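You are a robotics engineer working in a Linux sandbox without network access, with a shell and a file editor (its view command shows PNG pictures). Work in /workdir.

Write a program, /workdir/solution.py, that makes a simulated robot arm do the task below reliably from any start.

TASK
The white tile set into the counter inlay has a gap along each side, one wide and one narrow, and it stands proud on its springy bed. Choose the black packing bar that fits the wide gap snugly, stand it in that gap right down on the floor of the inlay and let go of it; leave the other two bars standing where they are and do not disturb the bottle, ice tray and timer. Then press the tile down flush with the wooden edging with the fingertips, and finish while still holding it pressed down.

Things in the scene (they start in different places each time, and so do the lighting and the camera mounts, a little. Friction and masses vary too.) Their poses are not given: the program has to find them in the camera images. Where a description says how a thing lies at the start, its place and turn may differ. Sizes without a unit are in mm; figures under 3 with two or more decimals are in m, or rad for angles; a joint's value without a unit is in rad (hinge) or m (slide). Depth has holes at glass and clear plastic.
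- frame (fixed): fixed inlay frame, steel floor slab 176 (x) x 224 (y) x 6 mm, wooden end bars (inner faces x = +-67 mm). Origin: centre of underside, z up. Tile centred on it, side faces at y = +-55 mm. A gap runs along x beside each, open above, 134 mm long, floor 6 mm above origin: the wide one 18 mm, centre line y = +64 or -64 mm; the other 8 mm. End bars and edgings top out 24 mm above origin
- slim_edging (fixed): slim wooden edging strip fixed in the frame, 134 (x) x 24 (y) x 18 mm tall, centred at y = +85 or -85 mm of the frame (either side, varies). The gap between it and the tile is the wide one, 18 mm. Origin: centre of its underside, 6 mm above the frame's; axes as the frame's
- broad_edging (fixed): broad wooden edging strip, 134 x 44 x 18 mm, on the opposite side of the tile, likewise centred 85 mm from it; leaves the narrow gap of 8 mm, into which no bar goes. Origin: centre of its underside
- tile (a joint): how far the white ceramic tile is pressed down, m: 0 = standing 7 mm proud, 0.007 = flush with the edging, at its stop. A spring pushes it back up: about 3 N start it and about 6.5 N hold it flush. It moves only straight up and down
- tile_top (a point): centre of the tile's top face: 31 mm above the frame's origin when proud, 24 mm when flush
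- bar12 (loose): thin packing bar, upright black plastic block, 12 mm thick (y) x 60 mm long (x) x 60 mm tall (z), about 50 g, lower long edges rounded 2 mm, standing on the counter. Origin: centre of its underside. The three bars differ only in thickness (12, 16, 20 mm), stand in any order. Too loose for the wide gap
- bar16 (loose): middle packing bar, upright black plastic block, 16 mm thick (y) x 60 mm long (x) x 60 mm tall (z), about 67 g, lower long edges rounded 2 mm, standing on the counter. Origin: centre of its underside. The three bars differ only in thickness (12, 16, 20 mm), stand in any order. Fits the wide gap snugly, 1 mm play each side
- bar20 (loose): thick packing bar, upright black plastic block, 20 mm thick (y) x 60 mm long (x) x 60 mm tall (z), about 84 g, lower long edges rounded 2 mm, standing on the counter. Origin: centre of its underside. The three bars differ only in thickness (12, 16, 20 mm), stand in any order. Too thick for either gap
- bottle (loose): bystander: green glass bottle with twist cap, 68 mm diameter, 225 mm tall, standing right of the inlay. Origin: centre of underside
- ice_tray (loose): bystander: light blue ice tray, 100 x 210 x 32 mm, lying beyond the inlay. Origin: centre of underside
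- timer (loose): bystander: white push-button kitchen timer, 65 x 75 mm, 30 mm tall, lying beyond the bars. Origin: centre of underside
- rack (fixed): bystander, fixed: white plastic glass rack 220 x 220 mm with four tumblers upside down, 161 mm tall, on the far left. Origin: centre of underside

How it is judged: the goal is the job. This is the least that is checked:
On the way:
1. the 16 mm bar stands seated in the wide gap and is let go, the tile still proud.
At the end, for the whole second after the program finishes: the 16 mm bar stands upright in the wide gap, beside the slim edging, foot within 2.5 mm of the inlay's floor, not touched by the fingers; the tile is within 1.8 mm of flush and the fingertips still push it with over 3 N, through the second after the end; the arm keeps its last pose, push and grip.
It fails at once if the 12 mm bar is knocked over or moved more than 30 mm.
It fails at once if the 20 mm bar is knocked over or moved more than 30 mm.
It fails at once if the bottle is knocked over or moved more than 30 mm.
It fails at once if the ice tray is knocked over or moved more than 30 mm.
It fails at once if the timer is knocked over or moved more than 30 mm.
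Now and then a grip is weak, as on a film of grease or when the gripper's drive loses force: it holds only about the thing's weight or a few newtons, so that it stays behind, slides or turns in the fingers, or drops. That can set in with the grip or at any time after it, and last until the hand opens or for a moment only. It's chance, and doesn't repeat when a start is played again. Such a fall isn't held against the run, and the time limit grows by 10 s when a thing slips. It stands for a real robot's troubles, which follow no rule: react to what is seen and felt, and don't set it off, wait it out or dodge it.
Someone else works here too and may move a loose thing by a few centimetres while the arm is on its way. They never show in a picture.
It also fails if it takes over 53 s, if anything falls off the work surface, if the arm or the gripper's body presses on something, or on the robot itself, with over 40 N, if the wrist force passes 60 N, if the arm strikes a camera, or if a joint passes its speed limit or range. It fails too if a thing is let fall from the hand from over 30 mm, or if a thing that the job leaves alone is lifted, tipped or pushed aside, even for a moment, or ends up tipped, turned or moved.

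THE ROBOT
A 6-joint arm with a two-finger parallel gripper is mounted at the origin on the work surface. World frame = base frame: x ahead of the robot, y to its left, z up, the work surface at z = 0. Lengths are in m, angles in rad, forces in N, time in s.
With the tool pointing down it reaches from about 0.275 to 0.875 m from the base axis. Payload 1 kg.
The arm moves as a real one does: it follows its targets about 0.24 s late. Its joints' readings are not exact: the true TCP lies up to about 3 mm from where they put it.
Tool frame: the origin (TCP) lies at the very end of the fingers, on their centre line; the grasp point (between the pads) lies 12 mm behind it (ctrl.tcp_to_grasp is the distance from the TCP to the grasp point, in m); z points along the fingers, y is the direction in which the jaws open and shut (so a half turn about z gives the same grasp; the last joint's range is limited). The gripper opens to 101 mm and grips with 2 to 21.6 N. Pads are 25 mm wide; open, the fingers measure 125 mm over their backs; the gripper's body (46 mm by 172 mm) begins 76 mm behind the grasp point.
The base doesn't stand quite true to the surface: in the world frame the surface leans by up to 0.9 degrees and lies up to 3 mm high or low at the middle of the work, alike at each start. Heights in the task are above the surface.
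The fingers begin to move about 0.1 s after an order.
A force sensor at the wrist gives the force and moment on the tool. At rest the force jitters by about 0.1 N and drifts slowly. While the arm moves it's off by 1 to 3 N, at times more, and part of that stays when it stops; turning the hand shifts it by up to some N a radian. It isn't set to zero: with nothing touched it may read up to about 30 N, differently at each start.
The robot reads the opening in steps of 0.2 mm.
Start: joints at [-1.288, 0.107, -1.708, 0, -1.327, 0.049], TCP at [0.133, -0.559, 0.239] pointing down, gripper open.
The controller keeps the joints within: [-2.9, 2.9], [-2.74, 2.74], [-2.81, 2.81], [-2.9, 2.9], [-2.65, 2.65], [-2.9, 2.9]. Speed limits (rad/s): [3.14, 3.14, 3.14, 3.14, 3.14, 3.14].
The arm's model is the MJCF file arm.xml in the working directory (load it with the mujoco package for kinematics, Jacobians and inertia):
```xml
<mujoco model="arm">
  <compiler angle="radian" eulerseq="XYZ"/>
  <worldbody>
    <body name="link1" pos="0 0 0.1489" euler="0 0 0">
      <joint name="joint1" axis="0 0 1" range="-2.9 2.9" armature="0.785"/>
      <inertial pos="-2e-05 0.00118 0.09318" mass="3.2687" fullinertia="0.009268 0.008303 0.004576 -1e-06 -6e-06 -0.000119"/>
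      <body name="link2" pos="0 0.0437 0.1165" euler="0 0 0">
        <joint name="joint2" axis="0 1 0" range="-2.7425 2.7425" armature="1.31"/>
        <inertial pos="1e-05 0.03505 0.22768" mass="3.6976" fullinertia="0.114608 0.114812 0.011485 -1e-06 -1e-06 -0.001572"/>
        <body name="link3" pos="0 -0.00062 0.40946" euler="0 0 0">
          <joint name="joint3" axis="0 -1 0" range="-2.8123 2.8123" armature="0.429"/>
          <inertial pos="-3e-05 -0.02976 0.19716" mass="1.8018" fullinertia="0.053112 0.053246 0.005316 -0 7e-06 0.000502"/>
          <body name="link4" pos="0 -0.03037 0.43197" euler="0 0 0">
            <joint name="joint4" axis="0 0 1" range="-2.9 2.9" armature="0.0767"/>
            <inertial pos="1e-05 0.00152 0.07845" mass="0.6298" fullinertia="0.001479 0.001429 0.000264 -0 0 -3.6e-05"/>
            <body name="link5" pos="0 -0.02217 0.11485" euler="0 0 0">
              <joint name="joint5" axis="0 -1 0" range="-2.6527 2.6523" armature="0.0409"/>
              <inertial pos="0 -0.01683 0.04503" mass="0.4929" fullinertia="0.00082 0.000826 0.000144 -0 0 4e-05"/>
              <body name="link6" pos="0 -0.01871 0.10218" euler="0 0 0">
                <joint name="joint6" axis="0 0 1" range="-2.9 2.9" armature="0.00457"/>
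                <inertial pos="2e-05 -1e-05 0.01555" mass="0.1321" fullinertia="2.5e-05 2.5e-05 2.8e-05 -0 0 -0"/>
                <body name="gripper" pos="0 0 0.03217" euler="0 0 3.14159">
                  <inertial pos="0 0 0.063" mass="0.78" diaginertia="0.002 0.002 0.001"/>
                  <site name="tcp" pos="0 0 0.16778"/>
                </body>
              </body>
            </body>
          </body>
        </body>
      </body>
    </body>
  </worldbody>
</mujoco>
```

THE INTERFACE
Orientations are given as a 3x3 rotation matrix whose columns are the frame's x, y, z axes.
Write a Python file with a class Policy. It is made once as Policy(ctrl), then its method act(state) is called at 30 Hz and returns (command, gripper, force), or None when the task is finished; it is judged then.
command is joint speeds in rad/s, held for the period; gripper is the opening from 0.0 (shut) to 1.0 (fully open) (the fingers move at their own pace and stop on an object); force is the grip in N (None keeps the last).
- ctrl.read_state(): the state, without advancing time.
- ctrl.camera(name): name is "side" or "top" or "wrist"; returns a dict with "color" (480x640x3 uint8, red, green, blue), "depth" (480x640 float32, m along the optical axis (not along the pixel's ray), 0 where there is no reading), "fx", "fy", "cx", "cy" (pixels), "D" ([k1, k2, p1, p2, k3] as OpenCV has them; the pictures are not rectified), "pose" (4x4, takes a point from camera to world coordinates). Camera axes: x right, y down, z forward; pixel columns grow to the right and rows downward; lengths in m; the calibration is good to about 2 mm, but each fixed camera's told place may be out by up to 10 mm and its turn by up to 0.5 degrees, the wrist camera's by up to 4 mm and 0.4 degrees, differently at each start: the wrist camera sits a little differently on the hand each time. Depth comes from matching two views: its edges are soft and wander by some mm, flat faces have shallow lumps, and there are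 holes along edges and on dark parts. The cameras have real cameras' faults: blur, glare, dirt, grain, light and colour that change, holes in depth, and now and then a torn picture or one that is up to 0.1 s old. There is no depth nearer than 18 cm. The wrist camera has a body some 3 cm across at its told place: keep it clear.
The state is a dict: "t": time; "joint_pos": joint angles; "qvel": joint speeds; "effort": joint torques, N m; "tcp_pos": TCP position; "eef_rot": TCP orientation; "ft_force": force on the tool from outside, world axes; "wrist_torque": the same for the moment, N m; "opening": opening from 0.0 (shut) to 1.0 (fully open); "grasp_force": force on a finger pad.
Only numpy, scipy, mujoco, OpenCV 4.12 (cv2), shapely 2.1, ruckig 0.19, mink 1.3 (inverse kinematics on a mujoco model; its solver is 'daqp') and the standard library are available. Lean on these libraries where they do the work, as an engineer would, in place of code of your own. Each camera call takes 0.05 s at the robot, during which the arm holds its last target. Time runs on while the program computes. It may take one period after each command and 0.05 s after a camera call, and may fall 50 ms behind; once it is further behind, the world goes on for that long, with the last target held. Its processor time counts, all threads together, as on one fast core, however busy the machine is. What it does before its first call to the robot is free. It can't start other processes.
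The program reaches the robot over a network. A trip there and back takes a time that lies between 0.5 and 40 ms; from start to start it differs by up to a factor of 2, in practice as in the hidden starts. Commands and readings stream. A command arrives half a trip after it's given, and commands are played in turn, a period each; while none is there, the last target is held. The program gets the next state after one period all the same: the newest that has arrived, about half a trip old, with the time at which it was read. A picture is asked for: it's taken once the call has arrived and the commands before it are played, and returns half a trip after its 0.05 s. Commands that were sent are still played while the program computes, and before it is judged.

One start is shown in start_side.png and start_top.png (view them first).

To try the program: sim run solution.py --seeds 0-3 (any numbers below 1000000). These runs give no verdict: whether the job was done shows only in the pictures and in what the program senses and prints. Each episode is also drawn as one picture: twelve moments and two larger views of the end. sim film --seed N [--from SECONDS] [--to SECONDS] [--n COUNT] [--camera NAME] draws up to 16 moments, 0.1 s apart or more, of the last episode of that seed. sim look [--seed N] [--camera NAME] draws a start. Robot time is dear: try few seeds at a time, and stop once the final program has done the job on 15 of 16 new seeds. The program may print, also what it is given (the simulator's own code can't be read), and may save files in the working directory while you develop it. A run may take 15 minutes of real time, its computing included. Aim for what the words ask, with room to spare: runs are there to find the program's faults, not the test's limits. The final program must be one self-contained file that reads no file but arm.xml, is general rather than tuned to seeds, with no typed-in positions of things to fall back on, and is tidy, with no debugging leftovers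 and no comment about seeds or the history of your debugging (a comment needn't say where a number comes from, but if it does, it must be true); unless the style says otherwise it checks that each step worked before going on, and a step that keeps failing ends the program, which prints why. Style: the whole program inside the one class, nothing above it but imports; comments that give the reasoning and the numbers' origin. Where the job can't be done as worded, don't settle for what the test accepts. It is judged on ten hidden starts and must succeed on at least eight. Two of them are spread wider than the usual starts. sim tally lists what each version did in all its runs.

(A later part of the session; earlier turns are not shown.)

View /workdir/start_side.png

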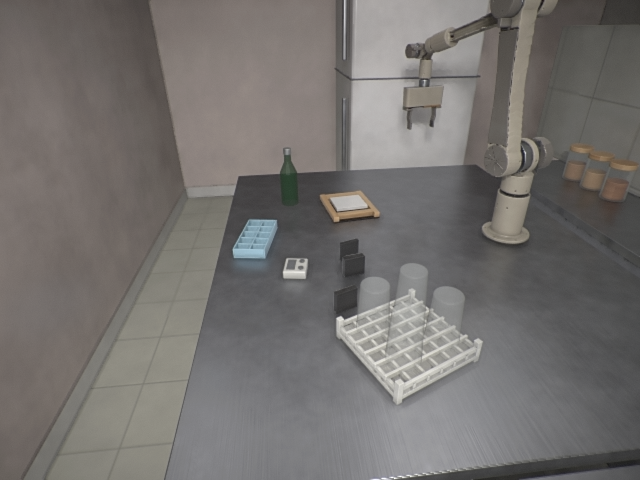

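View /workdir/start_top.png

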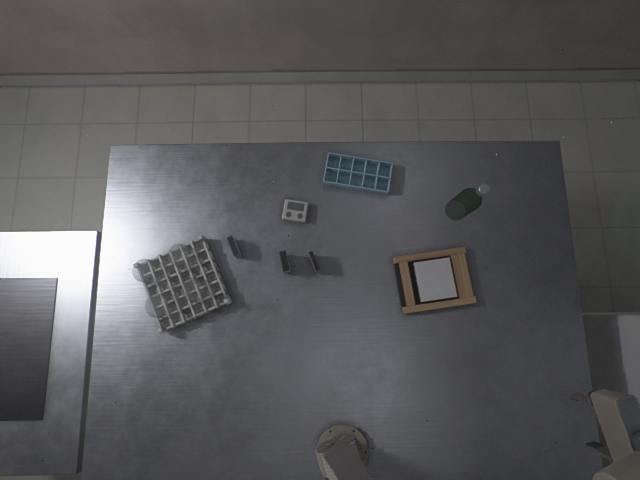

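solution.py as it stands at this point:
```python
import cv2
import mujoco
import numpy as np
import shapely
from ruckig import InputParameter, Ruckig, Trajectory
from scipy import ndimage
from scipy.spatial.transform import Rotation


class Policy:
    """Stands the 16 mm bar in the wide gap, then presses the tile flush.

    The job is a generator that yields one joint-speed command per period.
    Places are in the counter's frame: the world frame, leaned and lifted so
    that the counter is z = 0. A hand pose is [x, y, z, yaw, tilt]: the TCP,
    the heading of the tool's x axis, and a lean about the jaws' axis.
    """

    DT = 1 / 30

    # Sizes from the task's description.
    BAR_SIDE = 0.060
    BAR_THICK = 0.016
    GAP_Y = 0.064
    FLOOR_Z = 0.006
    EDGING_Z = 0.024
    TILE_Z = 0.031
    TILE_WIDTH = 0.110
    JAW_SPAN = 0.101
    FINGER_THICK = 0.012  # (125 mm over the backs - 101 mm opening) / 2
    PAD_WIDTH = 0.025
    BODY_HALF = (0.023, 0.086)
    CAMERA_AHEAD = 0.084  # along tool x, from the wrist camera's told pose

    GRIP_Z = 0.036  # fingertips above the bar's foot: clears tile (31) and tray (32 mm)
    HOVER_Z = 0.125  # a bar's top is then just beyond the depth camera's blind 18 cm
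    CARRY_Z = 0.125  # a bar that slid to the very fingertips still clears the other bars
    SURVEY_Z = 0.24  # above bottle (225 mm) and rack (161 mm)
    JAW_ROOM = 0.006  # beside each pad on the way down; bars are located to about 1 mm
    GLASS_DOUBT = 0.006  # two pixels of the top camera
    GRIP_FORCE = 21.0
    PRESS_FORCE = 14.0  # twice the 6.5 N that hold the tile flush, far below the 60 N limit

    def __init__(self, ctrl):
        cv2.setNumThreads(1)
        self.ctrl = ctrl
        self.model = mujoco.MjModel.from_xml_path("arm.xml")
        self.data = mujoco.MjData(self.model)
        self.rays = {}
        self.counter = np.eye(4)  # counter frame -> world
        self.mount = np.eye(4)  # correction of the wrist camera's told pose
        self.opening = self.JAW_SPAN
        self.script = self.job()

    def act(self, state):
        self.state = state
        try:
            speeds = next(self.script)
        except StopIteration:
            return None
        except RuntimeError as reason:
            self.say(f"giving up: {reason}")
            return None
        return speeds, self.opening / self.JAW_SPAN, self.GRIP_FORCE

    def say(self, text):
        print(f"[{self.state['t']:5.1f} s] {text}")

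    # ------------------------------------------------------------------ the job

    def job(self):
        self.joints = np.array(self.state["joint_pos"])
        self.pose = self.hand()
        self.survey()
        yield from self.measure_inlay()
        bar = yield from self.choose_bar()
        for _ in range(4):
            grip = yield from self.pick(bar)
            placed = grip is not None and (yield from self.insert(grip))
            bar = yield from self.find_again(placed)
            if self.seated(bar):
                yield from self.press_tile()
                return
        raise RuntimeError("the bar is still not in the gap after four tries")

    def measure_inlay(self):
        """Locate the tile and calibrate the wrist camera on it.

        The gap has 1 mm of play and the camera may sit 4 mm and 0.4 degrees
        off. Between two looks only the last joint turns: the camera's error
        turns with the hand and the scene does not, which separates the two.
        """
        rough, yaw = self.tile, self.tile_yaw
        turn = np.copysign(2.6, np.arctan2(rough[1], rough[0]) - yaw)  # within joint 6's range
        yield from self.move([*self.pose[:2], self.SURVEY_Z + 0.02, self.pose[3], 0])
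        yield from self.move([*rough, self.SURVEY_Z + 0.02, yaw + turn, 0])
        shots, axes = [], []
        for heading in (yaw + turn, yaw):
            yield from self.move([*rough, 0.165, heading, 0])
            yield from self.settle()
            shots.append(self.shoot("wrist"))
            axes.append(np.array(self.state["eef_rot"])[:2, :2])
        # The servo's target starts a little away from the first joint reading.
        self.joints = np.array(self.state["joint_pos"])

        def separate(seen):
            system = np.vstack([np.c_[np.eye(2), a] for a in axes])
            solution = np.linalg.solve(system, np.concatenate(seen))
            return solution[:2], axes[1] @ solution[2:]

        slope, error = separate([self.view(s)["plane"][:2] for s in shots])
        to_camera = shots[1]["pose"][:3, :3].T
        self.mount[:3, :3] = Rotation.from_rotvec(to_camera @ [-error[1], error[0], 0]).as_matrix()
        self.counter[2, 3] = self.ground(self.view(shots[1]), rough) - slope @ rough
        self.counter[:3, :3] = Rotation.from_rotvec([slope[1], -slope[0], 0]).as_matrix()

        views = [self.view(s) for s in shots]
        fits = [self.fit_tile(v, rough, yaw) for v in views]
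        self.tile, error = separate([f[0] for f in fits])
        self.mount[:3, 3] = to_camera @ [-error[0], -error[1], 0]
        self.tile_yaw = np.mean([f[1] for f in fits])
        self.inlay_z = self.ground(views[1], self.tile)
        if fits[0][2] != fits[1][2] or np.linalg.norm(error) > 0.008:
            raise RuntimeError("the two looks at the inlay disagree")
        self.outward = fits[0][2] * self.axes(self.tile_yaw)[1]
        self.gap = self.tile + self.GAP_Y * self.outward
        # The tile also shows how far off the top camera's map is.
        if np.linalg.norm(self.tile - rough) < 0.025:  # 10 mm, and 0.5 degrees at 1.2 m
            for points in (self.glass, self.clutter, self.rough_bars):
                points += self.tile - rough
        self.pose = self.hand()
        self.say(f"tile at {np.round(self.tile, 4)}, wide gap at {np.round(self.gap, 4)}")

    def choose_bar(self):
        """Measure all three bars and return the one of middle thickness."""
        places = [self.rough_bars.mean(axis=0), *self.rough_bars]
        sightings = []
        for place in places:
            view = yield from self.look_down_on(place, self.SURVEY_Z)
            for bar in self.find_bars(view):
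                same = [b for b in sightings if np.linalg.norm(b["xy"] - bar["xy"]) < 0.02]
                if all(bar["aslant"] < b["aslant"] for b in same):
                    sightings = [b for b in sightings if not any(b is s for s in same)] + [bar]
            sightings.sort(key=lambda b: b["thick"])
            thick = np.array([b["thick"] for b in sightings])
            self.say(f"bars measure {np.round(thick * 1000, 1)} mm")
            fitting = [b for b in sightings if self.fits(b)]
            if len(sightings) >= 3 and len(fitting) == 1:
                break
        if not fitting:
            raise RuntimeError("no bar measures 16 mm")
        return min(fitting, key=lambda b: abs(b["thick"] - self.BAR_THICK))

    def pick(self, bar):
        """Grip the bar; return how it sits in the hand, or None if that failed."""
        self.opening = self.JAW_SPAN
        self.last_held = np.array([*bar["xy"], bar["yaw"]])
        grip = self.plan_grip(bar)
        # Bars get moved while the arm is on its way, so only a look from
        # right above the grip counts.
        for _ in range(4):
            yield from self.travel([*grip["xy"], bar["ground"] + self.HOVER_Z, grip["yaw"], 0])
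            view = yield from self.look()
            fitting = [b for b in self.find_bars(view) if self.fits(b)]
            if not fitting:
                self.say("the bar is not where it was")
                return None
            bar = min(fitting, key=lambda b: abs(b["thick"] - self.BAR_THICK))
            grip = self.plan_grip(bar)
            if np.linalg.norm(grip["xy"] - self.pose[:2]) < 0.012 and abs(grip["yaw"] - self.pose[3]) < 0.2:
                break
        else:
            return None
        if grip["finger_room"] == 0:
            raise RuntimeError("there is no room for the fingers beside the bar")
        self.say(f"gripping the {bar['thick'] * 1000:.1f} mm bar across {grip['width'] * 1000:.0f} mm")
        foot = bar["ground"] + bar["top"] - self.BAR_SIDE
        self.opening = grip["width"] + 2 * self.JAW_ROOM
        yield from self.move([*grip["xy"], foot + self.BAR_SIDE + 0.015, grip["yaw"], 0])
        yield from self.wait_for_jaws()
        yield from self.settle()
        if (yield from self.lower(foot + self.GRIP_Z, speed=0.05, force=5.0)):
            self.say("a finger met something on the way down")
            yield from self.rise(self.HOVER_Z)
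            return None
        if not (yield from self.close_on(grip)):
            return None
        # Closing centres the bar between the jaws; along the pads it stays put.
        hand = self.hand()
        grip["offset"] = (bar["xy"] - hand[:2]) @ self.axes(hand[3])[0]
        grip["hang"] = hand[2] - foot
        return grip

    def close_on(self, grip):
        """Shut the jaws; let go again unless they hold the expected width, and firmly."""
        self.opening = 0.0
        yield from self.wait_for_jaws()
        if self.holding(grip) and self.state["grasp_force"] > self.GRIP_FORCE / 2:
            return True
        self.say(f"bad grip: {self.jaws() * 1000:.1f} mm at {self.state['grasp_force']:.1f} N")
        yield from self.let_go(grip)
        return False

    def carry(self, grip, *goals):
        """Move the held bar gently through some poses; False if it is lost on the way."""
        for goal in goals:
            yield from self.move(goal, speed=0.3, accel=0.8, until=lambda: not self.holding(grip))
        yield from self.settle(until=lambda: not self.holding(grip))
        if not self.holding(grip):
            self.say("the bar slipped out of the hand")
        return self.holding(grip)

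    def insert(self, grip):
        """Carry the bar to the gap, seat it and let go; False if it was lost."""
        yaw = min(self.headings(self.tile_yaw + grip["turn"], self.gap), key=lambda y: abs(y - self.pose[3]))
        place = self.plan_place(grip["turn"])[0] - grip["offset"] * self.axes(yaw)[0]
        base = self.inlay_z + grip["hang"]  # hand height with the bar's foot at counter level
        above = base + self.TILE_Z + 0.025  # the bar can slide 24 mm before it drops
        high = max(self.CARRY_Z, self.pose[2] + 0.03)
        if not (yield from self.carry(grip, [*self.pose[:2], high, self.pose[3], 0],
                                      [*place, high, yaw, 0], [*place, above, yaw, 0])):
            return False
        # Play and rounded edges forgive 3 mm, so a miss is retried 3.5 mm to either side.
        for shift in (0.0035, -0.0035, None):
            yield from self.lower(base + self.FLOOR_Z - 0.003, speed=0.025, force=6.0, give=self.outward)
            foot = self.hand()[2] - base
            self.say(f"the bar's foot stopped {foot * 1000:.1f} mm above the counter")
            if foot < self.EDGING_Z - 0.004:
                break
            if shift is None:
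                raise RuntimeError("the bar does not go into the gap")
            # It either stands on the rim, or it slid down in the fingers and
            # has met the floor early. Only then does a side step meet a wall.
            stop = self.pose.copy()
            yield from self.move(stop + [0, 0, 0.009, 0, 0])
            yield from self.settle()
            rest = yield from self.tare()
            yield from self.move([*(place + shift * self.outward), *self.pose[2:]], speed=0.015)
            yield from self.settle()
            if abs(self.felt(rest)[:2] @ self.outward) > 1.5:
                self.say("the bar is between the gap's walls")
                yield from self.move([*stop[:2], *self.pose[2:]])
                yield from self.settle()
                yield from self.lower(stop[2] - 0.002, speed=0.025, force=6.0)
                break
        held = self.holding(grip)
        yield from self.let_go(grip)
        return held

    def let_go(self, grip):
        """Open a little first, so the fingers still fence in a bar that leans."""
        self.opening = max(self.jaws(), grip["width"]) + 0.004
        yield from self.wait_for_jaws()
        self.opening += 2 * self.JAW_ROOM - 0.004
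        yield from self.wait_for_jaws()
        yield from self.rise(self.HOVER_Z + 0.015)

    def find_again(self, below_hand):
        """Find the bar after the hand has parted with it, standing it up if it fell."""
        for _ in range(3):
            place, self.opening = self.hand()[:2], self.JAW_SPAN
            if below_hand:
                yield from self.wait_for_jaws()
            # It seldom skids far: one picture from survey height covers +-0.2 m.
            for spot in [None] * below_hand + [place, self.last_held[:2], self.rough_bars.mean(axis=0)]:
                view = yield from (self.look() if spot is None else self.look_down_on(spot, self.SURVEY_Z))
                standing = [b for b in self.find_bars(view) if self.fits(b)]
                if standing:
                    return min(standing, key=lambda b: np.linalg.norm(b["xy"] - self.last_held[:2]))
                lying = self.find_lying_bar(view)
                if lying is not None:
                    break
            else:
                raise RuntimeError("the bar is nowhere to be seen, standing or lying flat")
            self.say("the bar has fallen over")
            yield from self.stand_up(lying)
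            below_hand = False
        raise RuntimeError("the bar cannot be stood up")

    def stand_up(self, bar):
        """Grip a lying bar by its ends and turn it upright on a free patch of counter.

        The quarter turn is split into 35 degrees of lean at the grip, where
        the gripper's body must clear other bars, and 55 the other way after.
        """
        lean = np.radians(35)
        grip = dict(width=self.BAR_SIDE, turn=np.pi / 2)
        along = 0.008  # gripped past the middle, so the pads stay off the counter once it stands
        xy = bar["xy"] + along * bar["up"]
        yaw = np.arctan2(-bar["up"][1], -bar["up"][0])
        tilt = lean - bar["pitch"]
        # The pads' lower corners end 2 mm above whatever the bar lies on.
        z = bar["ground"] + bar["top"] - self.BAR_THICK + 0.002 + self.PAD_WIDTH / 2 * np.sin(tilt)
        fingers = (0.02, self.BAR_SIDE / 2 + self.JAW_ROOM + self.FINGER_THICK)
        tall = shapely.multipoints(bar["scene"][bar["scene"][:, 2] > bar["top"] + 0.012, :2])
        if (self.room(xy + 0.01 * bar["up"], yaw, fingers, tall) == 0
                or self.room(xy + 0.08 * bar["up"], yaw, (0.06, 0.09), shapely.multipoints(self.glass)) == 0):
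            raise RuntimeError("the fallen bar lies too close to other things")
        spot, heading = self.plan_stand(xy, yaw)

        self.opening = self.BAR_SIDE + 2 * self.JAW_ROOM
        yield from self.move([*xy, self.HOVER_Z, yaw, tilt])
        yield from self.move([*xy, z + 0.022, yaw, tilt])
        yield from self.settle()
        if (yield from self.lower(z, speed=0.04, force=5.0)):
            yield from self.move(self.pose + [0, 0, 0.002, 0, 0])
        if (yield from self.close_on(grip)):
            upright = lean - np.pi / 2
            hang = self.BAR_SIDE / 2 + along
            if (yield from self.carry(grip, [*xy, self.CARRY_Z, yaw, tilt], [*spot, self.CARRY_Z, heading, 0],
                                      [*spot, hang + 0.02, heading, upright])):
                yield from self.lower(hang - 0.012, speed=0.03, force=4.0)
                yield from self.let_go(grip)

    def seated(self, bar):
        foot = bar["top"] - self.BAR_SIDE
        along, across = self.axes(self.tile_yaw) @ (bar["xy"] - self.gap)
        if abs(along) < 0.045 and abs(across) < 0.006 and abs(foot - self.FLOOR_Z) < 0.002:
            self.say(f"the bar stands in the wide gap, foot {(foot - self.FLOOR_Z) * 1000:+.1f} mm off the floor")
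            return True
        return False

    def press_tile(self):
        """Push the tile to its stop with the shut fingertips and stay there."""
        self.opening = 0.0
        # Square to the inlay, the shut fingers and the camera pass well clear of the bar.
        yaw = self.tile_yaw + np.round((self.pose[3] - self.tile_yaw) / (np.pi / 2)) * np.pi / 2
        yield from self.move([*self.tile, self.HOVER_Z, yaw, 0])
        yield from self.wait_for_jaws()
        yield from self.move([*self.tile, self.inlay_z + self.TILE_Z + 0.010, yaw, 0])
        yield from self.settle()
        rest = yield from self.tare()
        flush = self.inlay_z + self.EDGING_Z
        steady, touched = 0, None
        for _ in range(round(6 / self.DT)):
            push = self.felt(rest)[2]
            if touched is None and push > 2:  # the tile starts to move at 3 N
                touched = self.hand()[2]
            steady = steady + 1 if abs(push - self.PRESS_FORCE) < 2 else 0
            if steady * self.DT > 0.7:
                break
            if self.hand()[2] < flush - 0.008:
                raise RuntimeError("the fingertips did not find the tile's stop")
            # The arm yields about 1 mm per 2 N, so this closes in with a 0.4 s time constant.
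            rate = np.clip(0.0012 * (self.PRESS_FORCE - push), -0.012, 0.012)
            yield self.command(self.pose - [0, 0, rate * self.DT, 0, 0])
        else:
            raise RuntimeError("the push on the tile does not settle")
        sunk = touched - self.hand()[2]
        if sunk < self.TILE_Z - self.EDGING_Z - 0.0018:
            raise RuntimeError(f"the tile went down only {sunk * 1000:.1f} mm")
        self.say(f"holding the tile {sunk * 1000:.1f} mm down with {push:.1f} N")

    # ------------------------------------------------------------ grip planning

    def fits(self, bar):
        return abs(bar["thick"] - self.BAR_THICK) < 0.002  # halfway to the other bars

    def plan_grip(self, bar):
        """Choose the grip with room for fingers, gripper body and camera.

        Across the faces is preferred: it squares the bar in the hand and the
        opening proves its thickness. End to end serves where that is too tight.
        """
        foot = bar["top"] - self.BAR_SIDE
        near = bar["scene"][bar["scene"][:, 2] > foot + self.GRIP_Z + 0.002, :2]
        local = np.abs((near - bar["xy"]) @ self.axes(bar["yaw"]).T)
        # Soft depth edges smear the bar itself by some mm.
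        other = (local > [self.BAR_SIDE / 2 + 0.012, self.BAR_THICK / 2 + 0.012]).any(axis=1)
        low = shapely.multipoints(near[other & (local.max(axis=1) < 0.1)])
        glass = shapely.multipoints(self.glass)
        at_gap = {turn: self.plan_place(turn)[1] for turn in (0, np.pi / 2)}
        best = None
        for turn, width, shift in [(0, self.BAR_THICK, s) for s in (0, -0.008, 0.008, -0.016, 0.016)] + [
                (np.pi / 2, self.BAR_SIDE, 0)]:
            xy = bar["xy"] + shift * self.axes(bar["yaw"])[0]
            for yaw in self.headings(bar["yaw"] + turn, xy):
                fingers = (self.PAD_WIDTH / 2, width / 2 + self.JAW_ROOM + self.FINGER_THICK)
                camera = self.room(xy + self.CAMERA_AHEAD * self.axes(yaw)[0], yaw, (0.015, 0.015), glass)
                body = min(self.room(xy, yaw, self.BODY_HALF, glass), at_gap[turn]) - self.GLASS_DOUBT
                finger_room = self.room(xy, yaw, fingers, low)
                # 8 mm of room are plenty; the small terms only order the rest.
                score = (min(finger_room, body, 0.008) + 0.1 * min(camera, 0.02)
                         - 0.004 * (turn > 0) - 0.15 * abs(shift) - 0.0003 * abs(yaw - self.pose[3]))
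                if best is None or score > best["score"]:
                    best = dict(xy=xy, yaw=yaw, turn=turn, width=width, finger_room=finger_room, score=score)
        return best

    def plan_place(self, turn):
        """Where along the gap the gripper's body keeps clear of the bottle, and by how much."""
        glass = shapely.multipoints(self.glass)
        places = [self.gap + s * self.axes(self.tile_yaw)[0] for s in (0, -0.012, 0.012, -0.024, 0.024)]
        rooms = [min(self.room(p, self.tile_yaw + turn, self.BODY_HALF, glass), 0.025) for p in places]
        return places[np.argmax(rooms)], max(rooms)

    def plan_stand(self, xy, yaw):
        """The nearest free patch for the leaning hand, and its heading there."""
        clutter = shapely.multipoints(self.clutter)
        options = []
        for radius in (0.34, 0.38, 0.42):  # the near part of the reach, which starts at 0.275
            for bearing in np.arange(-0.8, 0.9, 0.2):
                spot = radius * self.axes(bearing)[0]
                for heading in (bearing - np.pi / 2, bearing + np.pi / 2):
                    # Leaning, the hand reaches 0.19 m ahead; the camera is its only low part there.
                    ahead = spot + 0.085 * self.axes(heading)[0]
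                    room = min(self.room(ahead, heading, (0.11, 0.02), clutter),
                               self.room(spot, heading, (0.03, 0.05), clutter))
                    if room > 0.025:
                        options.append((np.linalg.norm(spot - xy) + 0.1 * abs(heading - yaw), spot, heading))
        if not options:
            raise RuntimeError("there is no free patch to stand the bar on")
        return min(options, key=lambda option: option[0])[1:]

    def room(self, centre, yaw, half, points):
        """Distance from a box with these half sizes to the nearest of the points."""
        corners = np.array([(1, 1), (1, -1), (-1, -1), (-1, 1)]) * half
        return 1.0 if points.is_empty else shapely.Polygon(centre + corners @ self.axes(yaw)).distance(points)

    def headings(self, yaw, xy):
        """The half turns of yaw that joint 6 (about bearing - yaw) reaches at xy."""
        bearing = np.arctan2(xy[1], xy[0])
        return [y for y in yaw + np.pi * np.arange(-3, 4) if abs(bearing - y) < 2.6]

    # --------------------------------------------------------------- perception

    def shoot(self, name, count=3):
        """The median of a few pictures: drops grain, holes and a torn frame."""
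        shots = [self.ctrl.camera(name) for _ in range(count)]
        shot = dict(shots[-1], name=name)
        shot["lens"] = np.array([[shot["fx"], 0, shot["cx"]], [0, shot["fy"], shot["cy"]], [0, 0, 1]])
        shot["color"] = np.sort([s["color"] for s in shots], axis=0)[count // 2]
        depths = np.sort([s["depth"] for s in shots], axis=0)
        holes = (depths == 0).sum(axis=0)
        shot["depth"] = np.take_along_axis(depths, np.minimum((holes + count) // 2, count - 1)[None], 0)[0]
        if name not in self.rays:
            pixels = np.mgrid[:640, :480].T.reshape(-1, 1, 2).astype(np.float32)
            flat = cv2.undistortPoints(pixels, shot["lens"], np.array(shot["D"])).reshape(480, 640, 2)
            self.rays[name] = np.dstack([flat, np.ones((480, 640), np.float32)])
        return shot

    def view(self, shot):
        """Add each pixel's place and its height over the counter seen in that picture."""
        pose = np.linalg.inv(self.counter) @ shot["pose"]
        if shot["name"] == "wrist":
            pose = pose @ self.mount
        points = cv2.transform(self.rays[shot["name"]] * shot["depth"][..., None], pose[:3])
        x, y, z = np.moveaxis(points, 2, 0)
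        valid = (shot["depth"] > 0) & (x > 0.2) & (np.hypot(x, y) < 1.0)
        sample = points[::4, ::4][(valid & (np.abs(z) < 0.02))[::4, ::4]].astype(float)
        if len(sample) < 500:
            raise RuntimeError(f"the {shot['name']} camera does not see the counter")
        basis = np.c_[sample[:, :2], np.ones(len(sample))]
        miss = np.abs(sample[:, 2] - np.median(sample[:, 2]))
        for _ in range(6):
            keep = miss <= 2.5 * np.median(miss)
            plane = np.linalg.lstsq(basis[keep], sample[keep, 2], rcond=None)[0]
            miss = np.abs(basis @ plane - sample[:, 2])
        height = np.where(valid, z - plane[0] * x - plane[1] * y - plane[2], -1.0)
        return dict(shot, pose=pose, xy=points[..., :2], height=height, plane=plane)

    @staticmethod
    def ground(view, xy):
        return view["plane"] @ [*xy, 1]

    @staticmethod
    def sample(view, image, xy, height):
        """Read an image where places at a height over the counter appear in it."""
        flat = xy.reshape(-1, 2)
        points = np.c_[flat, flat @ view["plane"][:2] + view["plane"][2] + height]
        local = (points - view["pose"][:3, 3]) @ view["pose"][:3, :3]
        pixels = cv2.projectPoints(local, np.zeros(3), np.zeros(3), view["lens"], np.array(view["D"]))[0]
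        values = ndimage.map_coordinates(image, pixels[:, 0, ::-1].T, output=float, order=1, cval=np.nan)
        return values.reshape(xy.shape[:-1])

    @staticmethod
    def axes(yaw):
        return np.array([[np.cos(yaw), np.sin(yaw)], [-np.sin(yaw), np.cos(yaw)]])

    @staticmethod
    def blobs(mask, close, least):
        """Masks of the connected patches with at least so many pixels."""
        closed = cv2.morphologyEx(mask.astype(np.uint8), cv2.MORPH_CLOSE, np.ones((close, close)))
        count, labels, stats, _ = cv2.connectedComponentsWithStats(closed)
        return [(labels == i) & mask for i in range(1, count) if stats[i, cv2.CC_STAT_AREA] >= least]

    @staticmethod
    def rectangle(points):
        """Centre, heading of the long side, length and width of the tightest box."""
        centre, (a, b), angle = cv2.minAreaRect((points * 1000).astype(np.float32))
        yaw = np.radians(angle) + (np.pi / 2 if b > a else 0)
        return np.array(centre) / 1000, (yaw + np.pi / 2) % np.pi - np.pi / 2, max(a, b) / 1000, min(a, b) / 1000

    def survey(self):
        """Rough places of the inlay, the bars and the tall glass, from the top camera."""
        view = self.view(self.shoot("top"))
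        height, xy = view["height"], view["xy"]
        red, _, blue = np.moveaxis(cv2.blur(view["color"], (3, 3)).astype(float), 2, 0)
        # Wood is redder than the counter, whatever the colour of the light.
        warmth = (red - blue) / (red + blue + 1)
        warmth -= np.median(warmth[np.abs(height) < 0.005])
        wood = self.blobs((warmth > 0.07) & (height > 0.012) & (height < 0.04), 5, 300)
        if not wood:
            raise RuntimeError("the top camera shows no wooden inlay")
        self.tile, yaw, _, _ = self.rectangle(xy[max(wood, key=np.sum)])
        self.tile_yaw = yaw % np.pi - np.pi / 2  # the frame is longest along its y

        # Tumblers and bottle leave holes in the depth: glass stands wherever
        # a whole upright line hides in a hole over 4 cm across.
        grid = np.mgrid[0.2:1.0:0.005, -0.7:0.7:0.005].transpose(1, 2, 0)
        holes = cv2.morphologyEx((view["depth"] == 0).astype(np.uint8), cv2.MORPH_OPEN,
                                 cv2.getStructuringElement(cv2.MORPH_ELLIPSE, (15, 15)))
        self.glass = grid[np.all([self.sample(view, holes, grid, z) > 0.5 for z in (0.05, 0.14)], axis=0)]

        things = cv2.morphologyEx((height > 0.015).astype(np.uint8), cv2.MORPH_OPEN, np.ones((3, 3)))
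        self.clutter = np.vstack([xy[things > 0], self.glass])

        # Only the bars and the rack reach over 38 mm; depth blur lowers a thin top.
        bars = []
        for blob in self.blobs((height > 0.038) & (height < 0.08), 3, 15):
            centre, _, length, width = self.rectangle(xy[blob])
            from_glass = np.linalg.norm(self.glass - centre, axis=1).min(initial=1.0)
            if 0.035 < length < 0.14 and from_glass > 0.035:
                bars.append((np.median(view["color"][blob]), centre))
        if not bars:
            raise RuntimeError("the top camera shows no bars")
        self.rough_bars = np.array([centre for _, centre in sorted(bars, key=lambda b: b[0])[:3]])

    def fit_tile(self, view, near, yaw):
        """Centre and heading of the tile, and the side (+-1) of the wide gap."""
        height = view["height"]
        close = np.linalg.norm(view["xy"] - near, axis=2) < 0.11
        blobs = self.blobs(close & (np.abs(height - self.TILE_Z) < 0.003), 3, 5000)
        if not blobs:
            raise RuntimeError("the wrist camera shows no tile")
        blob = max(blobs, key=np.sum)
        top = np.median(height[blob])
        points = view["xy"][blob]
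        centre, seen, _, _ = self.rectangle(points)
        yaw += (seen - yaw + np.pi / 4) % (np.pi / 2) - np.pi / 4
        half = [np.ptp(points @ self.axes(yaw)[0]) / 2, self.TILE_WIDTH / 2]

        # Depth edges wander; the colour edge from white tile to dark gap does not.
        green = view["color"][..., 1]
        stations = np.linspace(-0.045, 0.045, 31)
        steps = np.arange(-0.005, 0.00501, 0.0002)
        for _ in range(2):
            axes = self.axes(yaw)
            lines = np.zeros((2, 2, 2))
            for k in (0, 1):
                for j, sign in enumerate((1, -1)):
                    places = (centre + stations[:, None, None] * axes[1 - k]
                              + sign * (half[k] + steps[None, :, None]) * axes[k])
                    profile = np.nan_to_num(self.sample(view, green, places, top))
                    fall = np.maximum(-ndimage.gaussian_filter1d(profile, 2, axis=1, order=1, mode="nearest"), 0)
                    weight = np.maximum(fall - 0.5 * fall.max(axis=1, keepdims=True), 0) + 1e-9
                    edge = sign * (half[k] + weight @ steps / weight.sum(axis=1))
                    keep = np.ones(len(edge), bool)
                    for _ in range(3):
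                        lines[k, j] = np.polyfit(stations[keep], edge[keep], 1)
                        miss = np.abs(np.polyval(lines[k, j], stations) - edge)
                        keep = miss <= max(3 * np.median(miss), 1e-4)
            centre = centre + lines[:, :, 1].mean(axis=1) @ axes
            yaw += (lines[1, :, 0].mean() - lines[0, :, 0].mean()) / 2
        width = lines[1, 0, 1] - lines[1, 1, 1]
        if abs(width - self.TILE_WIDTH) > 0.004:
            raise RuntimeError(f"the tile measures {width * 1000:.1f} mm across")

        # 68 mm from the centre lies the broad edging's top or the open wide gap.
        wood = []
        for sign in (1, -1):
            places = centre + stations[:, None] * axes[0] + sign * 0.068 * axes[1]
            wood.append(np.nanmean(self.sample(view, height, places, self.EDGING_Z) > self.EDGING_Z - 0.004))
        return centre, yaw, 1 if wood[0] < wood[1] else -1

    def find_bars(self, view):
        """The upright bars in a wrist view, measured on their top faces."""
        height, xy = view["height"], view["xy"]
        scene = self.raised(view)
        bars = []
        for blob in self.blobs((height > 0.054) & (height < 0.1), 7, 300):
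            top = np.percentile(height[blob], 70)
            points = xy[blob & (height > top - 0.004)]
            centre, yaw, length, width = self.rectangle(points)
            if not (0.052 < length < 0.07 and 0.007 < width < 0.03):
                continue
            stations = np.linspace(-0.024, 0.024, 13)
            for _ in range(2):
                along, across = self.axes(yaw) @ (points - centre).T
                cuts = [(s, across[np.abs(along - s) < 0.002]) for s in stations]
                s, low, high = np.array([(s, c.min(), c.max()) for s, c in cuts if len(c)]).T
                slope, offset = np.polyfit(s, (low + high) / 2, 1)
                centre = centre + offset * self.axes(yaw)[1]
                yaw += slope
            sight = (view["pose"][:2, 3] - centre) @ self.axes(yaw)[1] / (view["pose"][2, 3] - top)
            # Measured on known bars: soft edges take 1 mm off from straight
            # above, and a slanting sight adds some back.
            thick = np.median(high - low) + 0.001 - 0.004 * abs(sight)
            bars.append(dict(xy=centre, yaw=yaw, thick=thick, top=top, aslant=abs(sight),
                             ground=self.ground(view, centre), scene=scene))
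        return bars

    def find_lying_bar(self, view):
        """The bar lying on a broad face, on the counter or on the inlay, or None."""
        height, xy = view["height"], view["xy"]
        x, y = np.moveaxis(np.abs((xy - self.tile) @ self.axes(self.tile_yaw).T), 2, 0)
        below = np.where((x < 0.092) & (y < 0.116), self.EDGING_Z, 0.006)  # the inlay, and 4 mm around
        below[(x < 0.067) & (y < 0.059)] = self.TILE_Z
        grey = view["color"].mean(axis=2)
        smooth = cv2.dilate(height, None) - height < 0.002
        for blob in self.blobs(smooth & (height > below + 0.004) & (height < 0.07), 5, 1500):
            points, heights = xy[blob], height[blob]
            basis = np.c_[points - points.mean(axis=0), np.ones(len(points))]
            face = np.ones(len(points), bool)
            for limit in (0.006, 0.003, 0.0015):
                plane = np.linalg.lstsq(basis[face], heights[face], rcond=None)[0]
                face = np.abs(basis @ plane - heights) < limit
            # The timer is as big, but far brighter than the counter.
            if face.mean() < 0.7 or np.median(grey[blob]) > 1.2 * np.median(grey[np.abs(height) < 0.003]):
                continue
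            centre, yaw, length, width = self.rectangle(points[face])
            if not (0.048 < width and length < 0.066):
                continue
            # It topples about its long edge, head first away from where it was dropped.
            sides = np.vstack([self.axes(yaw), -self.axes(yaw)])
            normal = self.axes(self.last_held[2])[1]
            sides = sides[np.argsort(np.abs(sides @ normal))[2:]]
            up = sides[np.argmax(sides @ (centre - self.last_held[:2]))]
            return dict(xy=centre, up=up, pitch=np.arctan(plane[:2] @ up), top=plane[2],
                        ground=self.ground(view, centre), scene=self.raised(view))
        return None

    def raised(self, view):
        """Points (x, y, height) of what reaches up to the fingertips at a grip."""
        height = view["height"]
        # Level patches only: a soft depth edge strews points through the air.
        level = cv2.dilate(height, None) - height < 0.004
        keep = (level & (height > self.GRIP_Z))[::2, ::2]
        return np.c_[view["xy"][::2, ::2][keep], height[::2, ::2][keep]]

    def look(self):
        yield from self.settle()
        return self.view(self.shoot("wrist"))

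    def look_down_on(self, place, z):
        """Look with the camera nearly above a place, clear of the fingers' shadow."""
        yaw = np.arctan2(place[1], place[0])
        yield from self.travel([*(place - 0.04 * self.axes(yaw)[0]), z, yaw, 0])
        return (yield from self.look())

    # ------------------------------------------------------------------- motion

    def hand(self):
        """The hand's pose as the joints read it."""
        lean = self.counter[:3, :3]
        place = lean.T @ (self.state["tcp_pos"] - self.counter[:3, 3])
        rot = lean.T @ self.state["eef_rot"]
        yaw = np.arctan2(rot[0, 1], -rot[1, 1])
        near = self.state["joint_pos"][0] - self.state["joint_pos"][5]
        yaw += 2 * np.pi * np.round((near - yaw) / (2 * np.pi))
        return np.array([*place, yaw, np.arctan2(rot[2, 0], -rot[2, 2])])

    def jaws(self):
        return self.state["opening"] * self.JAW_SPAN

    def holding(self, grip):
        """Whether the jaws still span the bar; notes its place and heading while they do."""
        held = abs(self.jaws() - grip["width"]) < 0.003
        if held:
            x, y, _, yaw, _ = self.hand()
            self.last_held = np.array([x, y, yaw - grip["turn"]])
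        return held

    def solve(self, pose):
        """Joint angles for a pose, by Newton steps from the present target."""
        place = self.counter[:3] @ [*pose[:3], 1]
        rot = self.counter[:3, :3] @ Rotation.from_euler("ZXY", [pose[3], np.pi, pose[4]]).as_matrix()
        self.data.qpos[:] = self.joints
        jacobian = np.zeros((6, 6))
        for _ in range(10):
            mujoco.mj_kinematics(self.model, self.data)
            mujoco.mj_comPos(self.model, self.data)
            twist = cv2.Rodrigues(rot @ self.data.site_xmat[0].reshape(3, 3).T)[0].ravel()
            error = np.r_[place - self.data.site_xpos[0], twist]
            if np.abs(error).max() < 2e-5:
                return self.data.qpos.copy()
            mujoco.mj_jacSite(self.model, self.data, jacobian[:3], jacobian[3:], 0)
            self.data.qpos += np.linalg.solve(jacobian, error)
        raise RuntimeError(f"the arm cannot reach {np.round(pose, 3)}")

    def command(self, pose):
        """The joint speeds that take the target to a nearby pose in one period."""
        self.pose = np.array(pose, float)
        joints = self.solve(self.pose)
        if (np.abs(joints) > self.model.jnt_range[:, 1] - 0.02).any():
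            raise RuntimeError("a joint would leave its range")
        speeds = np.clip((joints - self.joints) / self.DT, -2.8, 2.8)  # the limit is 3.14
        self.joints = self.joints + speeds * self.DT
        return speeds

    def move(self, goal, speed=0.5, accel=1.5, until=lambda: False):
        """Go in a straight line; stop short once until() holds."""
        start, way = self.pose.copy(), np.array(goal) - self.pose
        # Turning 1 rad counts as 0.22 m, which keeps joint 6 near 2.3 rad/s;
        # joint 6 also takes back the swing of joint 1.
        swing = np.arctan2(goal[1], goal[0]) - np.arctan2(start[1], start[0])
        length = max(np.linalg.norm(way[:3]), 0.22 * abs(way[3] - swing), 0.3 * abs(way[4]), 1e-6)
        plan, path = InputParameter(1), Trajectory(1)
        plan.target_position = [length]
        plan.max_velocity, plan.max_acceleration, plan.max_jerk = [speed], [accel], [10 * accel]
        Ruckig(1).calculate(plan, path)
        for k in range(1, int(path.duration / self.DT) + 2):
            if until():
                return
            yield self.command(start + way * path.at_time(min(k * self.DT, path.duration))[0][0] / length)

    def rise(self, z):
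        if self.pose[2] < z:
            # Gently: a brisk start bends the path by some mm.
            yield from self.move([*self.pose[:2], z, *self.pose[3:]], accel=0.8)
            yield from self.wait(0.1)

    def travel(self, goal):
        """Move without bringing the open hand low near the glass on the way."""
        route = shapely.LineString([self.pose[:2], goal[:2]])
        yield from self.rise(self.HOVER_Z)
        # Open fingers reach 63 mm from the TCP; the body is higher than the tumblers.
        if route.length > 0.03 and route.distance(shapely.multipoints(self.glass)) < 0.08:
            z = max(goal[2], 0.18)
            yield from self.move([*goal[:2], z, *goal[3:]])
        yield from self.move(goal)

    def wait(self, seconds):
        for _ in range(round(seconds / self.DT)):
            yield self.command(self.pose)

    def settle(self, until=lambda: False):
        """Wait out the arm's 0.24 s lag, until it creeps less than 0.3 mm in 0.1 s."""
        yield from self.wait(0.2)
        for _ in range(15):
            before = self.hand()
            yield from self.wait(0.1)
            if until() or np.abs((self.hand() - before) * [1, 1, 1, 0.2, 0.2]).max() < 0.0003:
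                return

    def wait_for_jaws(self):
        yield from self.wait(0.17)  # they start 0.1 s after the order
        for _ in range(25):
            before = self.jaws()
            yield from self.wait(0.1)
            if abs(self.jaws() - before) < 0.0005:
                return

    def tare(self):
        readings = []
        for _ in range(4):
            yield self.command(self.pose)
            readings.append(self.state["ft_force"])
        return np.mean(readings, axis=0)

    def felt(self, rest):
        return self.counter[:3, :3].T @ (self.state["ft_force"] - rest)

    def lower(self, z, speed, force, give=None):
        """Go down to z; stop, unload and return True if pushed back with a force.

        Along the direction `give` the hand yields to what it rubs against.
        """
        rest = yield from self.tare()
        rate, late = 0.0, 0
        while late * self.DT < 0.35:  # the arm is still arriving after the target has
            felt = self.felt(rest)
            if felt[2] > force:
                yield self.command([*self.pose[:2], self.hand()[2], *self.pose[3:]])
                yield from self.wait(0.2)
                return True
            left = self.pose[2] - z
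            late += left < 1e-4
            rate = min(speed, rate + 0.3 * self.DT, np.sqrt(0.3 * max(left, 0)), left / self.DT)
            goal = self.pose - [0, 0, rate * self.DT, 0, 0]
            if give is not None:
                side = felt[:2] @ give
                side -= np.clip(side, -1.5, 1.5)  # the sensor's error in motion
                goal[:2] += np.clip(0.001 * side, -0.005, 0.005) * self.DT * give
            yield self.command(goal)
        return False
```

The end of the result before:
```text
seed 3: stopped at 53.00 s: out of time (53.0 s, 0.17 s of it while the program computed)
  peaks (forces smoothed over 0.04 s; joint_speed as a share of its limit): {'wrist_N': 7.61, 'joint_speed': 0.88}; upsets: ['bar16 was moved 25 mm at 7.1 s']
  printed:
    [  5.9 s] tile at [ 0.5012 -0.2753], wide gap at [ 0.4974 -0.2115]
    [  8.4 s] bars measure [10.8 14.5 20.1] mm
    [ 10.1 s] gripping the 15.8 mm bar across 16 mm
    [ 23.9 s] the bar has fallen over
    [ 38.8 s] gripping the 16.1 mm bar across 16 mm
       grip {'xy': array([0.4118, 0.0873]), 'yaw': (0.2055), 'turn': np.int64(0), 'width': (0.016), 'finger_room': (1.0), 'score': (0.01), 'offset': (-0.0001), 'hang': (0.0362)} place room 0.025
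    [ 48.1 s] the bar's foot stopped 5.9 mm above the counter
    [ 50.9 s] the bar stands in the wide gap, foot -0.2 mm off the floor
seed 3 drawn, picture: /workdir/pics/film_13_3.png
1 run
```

```bash
cd /workdir; sim film --seed 3 --from 23 --to 39 --n 16 --camera side; sim film --seed 3 --from 23 --to 39 --n 16 --camera wrist
```

```text
picture: /workdir/pics/part_0_3.png
picture: /workdir/pics/part_1_3.png
```

View /workdir/pics/part_0_3.png

View /workdir/pics/part_1_3.png

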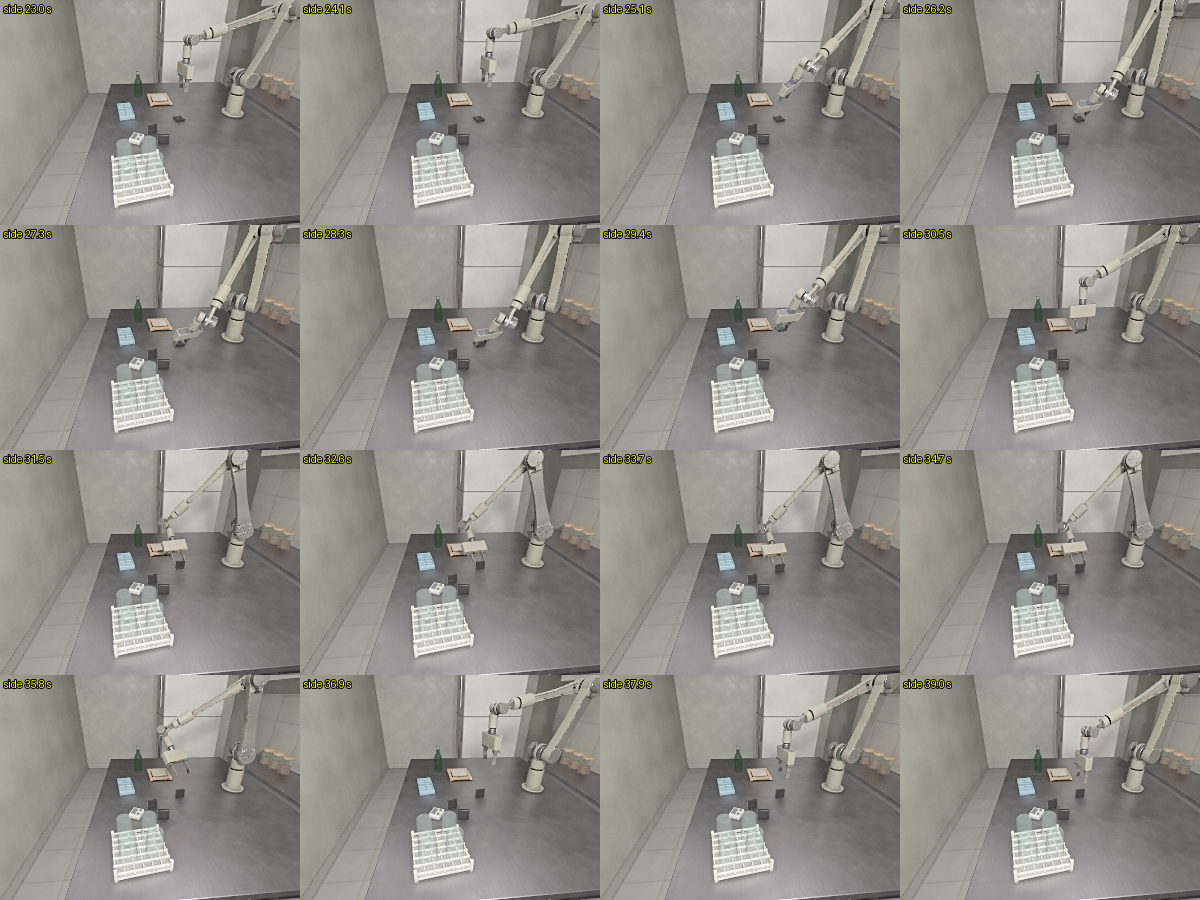

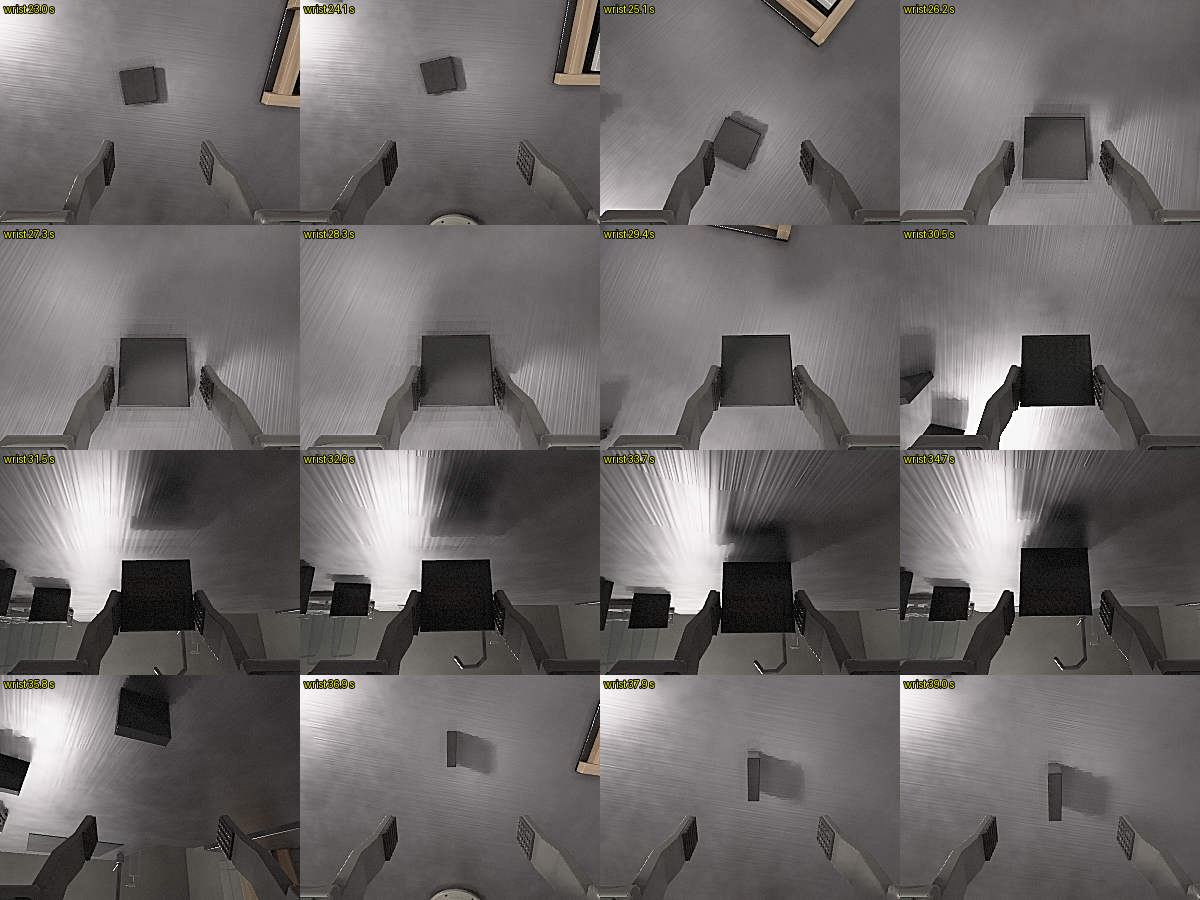

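```bash
cd /workdir; python - <<'E'
s=open('solution.py').read()
def rep(a,b):
    global s
    assert s.count(a)==1,a
    s=s.replace(a,b)
def between(a,b,new):
    global s
    i=s.index(a);j=s.index(b,i);s=s[:i]+new+s[j:]
between("        # Turning 1 rad counts","        plan, path =",'''        route = [self.joints]
        for share in np.linspace(0, 1, 13):
            route.append(self.solve(start + share * way, route[-1]))
        # The busiest joint counts 0.22 m per radian: 2.3 rad/s at the full 0.5 m/s.
        busiest = 12 * np.abs(np.diff(route[1:], axis=0)).max()
        length = max(np.linalg.norm(way[:3]), 0.22 * busiest, 1e-6)
''')
rep('''    def solve(self, pose):
        """Joint angles for a pose, by Newton steps from the present target."""''','''    def solve(self, pose, guess):
        """Joint angles for a pose, by Newton steps from nearby ones."""''')
rep("self.data.qpos[:] = self.joints","self.data.qpos[:] = guess")
rep("for _ in range(10):\n            mujoco","for _ in range(30):\n            mujoco")
rep('''            if np.abs(error).max() < 2e-5:
                return self.data.qpos.copy()
''','''            if np.abs(error).max() < 2e-5:
                if (np.abs(self.data.qpos) > self.model.jnt_range[:, 1] - 0.02).any():
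                    break
                return self.data.qpos.copy()
''')
rep('''            self.data.qpos += np.linalg.solve(jacobian, error)
''','''            step = np.linalg.solve(jacobian, error)
            self.data.qpos += step * min(1.0, 0.3 / np.abs(step).max())
''')
rep('''        joints = self.solve(self.pose)
        if (np.abs(joints) > self.model.jnt_range[:, 1] - 0.02).any():
            raise RuntimeError("a joint would leave its range")
''','''        joints = self.solve(self.pose, self.joints)
''')
open('solution.py','w').write(s)
E
cat > inj_miss.py <<'E'

class Policy(Policy):
    def plan_place(s,t):
        p,r=super().plan_place(t); return p+ERR*s.outward,r
E
cat > inj_slid.py <<'E'

class Policy(Policy):
    GRIP_Z=.052
    def insert(s,g):
        g['hang']-=.016; return (yield from super().insert(g))
E
cat > inj_drop.py <<'E'

class Policy(Policy):
    t0=None
    def insert(s,g):
        if s.t0 is None: s.t0=s.state['t']
        return (yield from super().insert(g))
    def act(s,st):
        r=super().act(st)
        if r is not None and s.t0 is not None and T0<st['t']-s.t0<T0+T1: return r[0],.0178/.101,r[2]
        return r
E
t(){ cat solution.py dev_tail.py $1 > dev.py; echo "$2" >> dev.py; sim run dev.py --seeds $3| sed 's/np.float64//g'; }
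t inj_miss.py ERR=.005 4; t inj_miss.py ERR=-.005 5; t inj_slid.py "" 6; t inj_drop.py "T0,T1=0,.8" 7; t inj_drop.py "T0,T1=1.7,.4" 8
```

```text
seed 4: ran (43.73 s, 0.16 s of it while the program computed)
  peaks (forces smoothed over 0.04 s; joint_speed as a share of its limit): {'wrist_N': 15.56, 'joint_speed': 0.72}
  printed:
    [  6.2 s] tile at [ 0.5583 -0.1768], wide gap at [ 0.5433 -0.239 ]
    [  8.4 s] bars measure [11.2 15.6 20.1] mm
    [ 10.3 s] gripping the 15.8 mm bar across 16 mm
       grip {'xy': array([0.6094, 0.2019]), 'yaw': (-0.9422), 'turn': np.int64(0), 'width': (0.016), 'finger_room': (0.0609), 'score': (0.01), 'offset': (-0.0), 'hang': (0.0362)} place room 0.025
    [ 14.4 s] the bar slipped out of the hand
    [ 18.5 s] gripping the 15.5 mm bar across 16 mm
       grip {'xy': array([0.6068, 0.201 ]), 'yaw': (-0.9441), 'turn': np.int64(0), 'width': (0.016), 'finger_room': (0.0592), 'score': (0.01), 'offset': (-0.0), 'hang': (0.0362)} place room 0.025
    [ 27.7 s] the bar's foot stopped 25.9 mm above the counter
    [ 30.4 s] the bar's foot stopped 26.0 mm above the counter
    [ 34.2 s] the bar's foot stopped 8.0 mm above the counter
    [ 37.0 s] the bar stands in the wide gap, foot -0.1 mm off the floor
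    [ 42.4 s] holding the tile 7.0 mm down with 14.8 N
    saved d/r921596037.pkl mount [-1.3  1.4  0.4] [0.18 0.06 0.02] counter [ 1.080e-02  7.000e-04  9.999e-01 -1.060e-02]
seed 4 drawn, picture: /workdir/pics/film_14_4.png
1 run
seed 5: ran (31.92 s, 0.16 s of it while the program computed)
  peaks (forces smoothed over 0.04 s; joint_speed as a share of its limit): {'wrist_N': 17.03, 'joint_speed': 0.72}
  printed:
    [  6.2 s] tile at [ 0.4704 -0.1158], wide gap at [ 0.4781 -0.0522]
    [  8.3 s] bars measure [11.8 15.7 19.3] mm
    [  9.8 s] gripping the 16.2 mm bar across 16 mm
       grip {'xy': array([0.5766, 0.138 ]), 'yaw': (0.1216), 'turn': np.int64(0), 'width': (0.016), 'finger_room': (0.0481), 'score': (0.01), 'offset': (-0.0001), 'hang': (0.0362)} place room 0.025
    [ 18.3 s] the bar's foot stopped 24.0 mm above the counter
    [ 21.8 s] the bar's foot stopped 5.9 mm above the counter
    [ 24.6 s] the bar stands in the wide gap, foot -0.0 mm off the floor
    [ 30.6 s] holding the tile 7.1 mm down with 13.7 N
    saved d/r921605574.pkl mount [-2.   2.9  0.9] [ 0.05 -0.06 -0.02] counter [ 1.110e-02  7.000e-04  9.999e-01 -9.900e-03]
seed 5 drawn, picture: /workdir/pics/film_15_5.png
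1 run
seed 6: ran (35.04 s, 0.12 s of it while the program computed)
  peaks (forces smoothed over 0.04 s; joint_speed as a share of its limit): {'wrist_N': 15.07, 'joint_speed': 0.72}
  printed:
    [  6.3 s] tile at [ 0.6312 -0.1537], wide gap at [ 0.6352 -0.0899]
    [  8.6 s] bars measure [12.4 15.7 19.4] mm
    [ 10.2 s] gripping the 15.6 mm bar across 16 mm
       grip {'xy': array([0.5125, 0.1566]), 'yaw': (-0.0027), 'turn': np.int64(0), 'width': (0.016), 'finger_room': (0.0662), 'score': (0.01), 'offset': (-0.0001), 'hang': (0.0362)} place room 0.025
    [ 18.5 s] the bar's foot stopped 22.1 mm above the counter
    [ 21.3 s] the bar's foot stopped 22.2 mm above the counter
    [ 23.3 s] the bar is between the gap's walls
    [ 27.8 s] the bar stands in the wide gap, foot +0.0 mm off the floor
    [ 33.7 s] holding the tile 7.1 mm down with 14.1 N
    saved d/r921612115.pkl mount [-2.6  0.7  0.2] [0.18 0.11 0.03] counter [ 1.090e-02  6.000e-04  9.999e-01 -4.500e-03]
seed 6 drawn, picture: /workdir/pics/film_16_6.png
1 run
seed 7: ran (40.83 s, 0.17 s of it while the program computed)
  peaks (forces smoothed over 0.04 s; joint_speed as a share of its limit): {'wrist_N': 17.24, 'joint_speed': 0.72}
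  printed:
    [  6.3 s] tile at [ 0.4536 -0.0451], wide gap at [ 0.4441 -0.1084]
    [  8.3 s] bars measure [11.5 15.1] mm
    [  9.8 s] bars measure [11.5 15.1] mm
    [ 11.7 s] bars measure [11.5 15.1 19.7] mm
    [ 13.4 s] gripping the 15.8 mm bar across 16 mm
       grip {'xy': array([0.448 , 0.2211]), 'yaw': (0.2424), 'turn': np.int64(0), 'width': (0.016), 'finger_room': (1.0), 'score': (0.01), 'offset': (-0.0001), 'hang': (0.0362)} place room 0.025
    [ 17.9 s] the bar slipped out of the hand
    [ 21.1 s] gripping the 15.9 mm bar across 16 mm
       grip {'xy': array([0.448 , 0.2209]), 'yaw': (0.2522), 'turn': np.int64(0), 'width': (0.016), 'finger_room': (1.0), 'score': (0.01), 'offset': (-0.0001), 'hang': (0.0362)} place room 0.025
    [ 30.6 s] the bar's foot stopped 6.1 mm above the counter
    [ 33.5 s] the bar stands in the wide gap, foot +0.3 mm off the floor
    [ 39.5 s] holding the tile 7.1 mm down with 13.3 N
    saved d/r921619264.pkl mount [0.1 0.4 0.1] [ 0.29 -0.07 -0.02] counter [ 1.180e-02  6.000e-04  9.999e-01 -9.000e-03]
seed 7 drawn, picture: /workdir/pics/film_17_7.png
1 run
seed 8: ran (32.82 s, 0.23 s of it while the program computed)
  peaks (forces smoothed over 0.04 s; joint_speed as a share of its limit): {'wrist_N': 11.69, 'joint_speed': 0.72}; upsets: ['bar16 was moved 16 mm at 9.2 s']
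  printed:
    [  6.2 s] tile at [ 0.5526 -0.1629], wide gap at [ 0.5642 -0.2258]
    [  8.4 s] bars measure [11.3 15.8 19.6] mm
    [ 11.1 s] gripping the 15.7 mm bar across 16 mm
       grip {'xy': array([0.5528, 0.2746]), 'yaw': (-0.3114), 'turn': np.int64(0), 'width': (0.016), 'finger_room': (0.0502), 'score': (0.01), 'offset': (-0.0001), 'hang': (0.0362)} place room 0.025
    [ 17.0 s] the bar slipped out of the hand
    [ 18.5 s] the bar has fallen over
    [ 23.8 s] bad grip: 0.5 mm at 0.0 N
    [ 31.3 s] giving up: the bar is nowhere to be seen, standing or lying flat
    saved d/r921627799.pkl mount [ 0.8 -0.  -0. ] [ 0.13 -0.22 -0.07] counter [ 1.090e-02  6.000e-04  9.999e-01 -5.900e-03]
seed 8 drawn, picture: /workdir/pics/film_18_8.png
1 run
```

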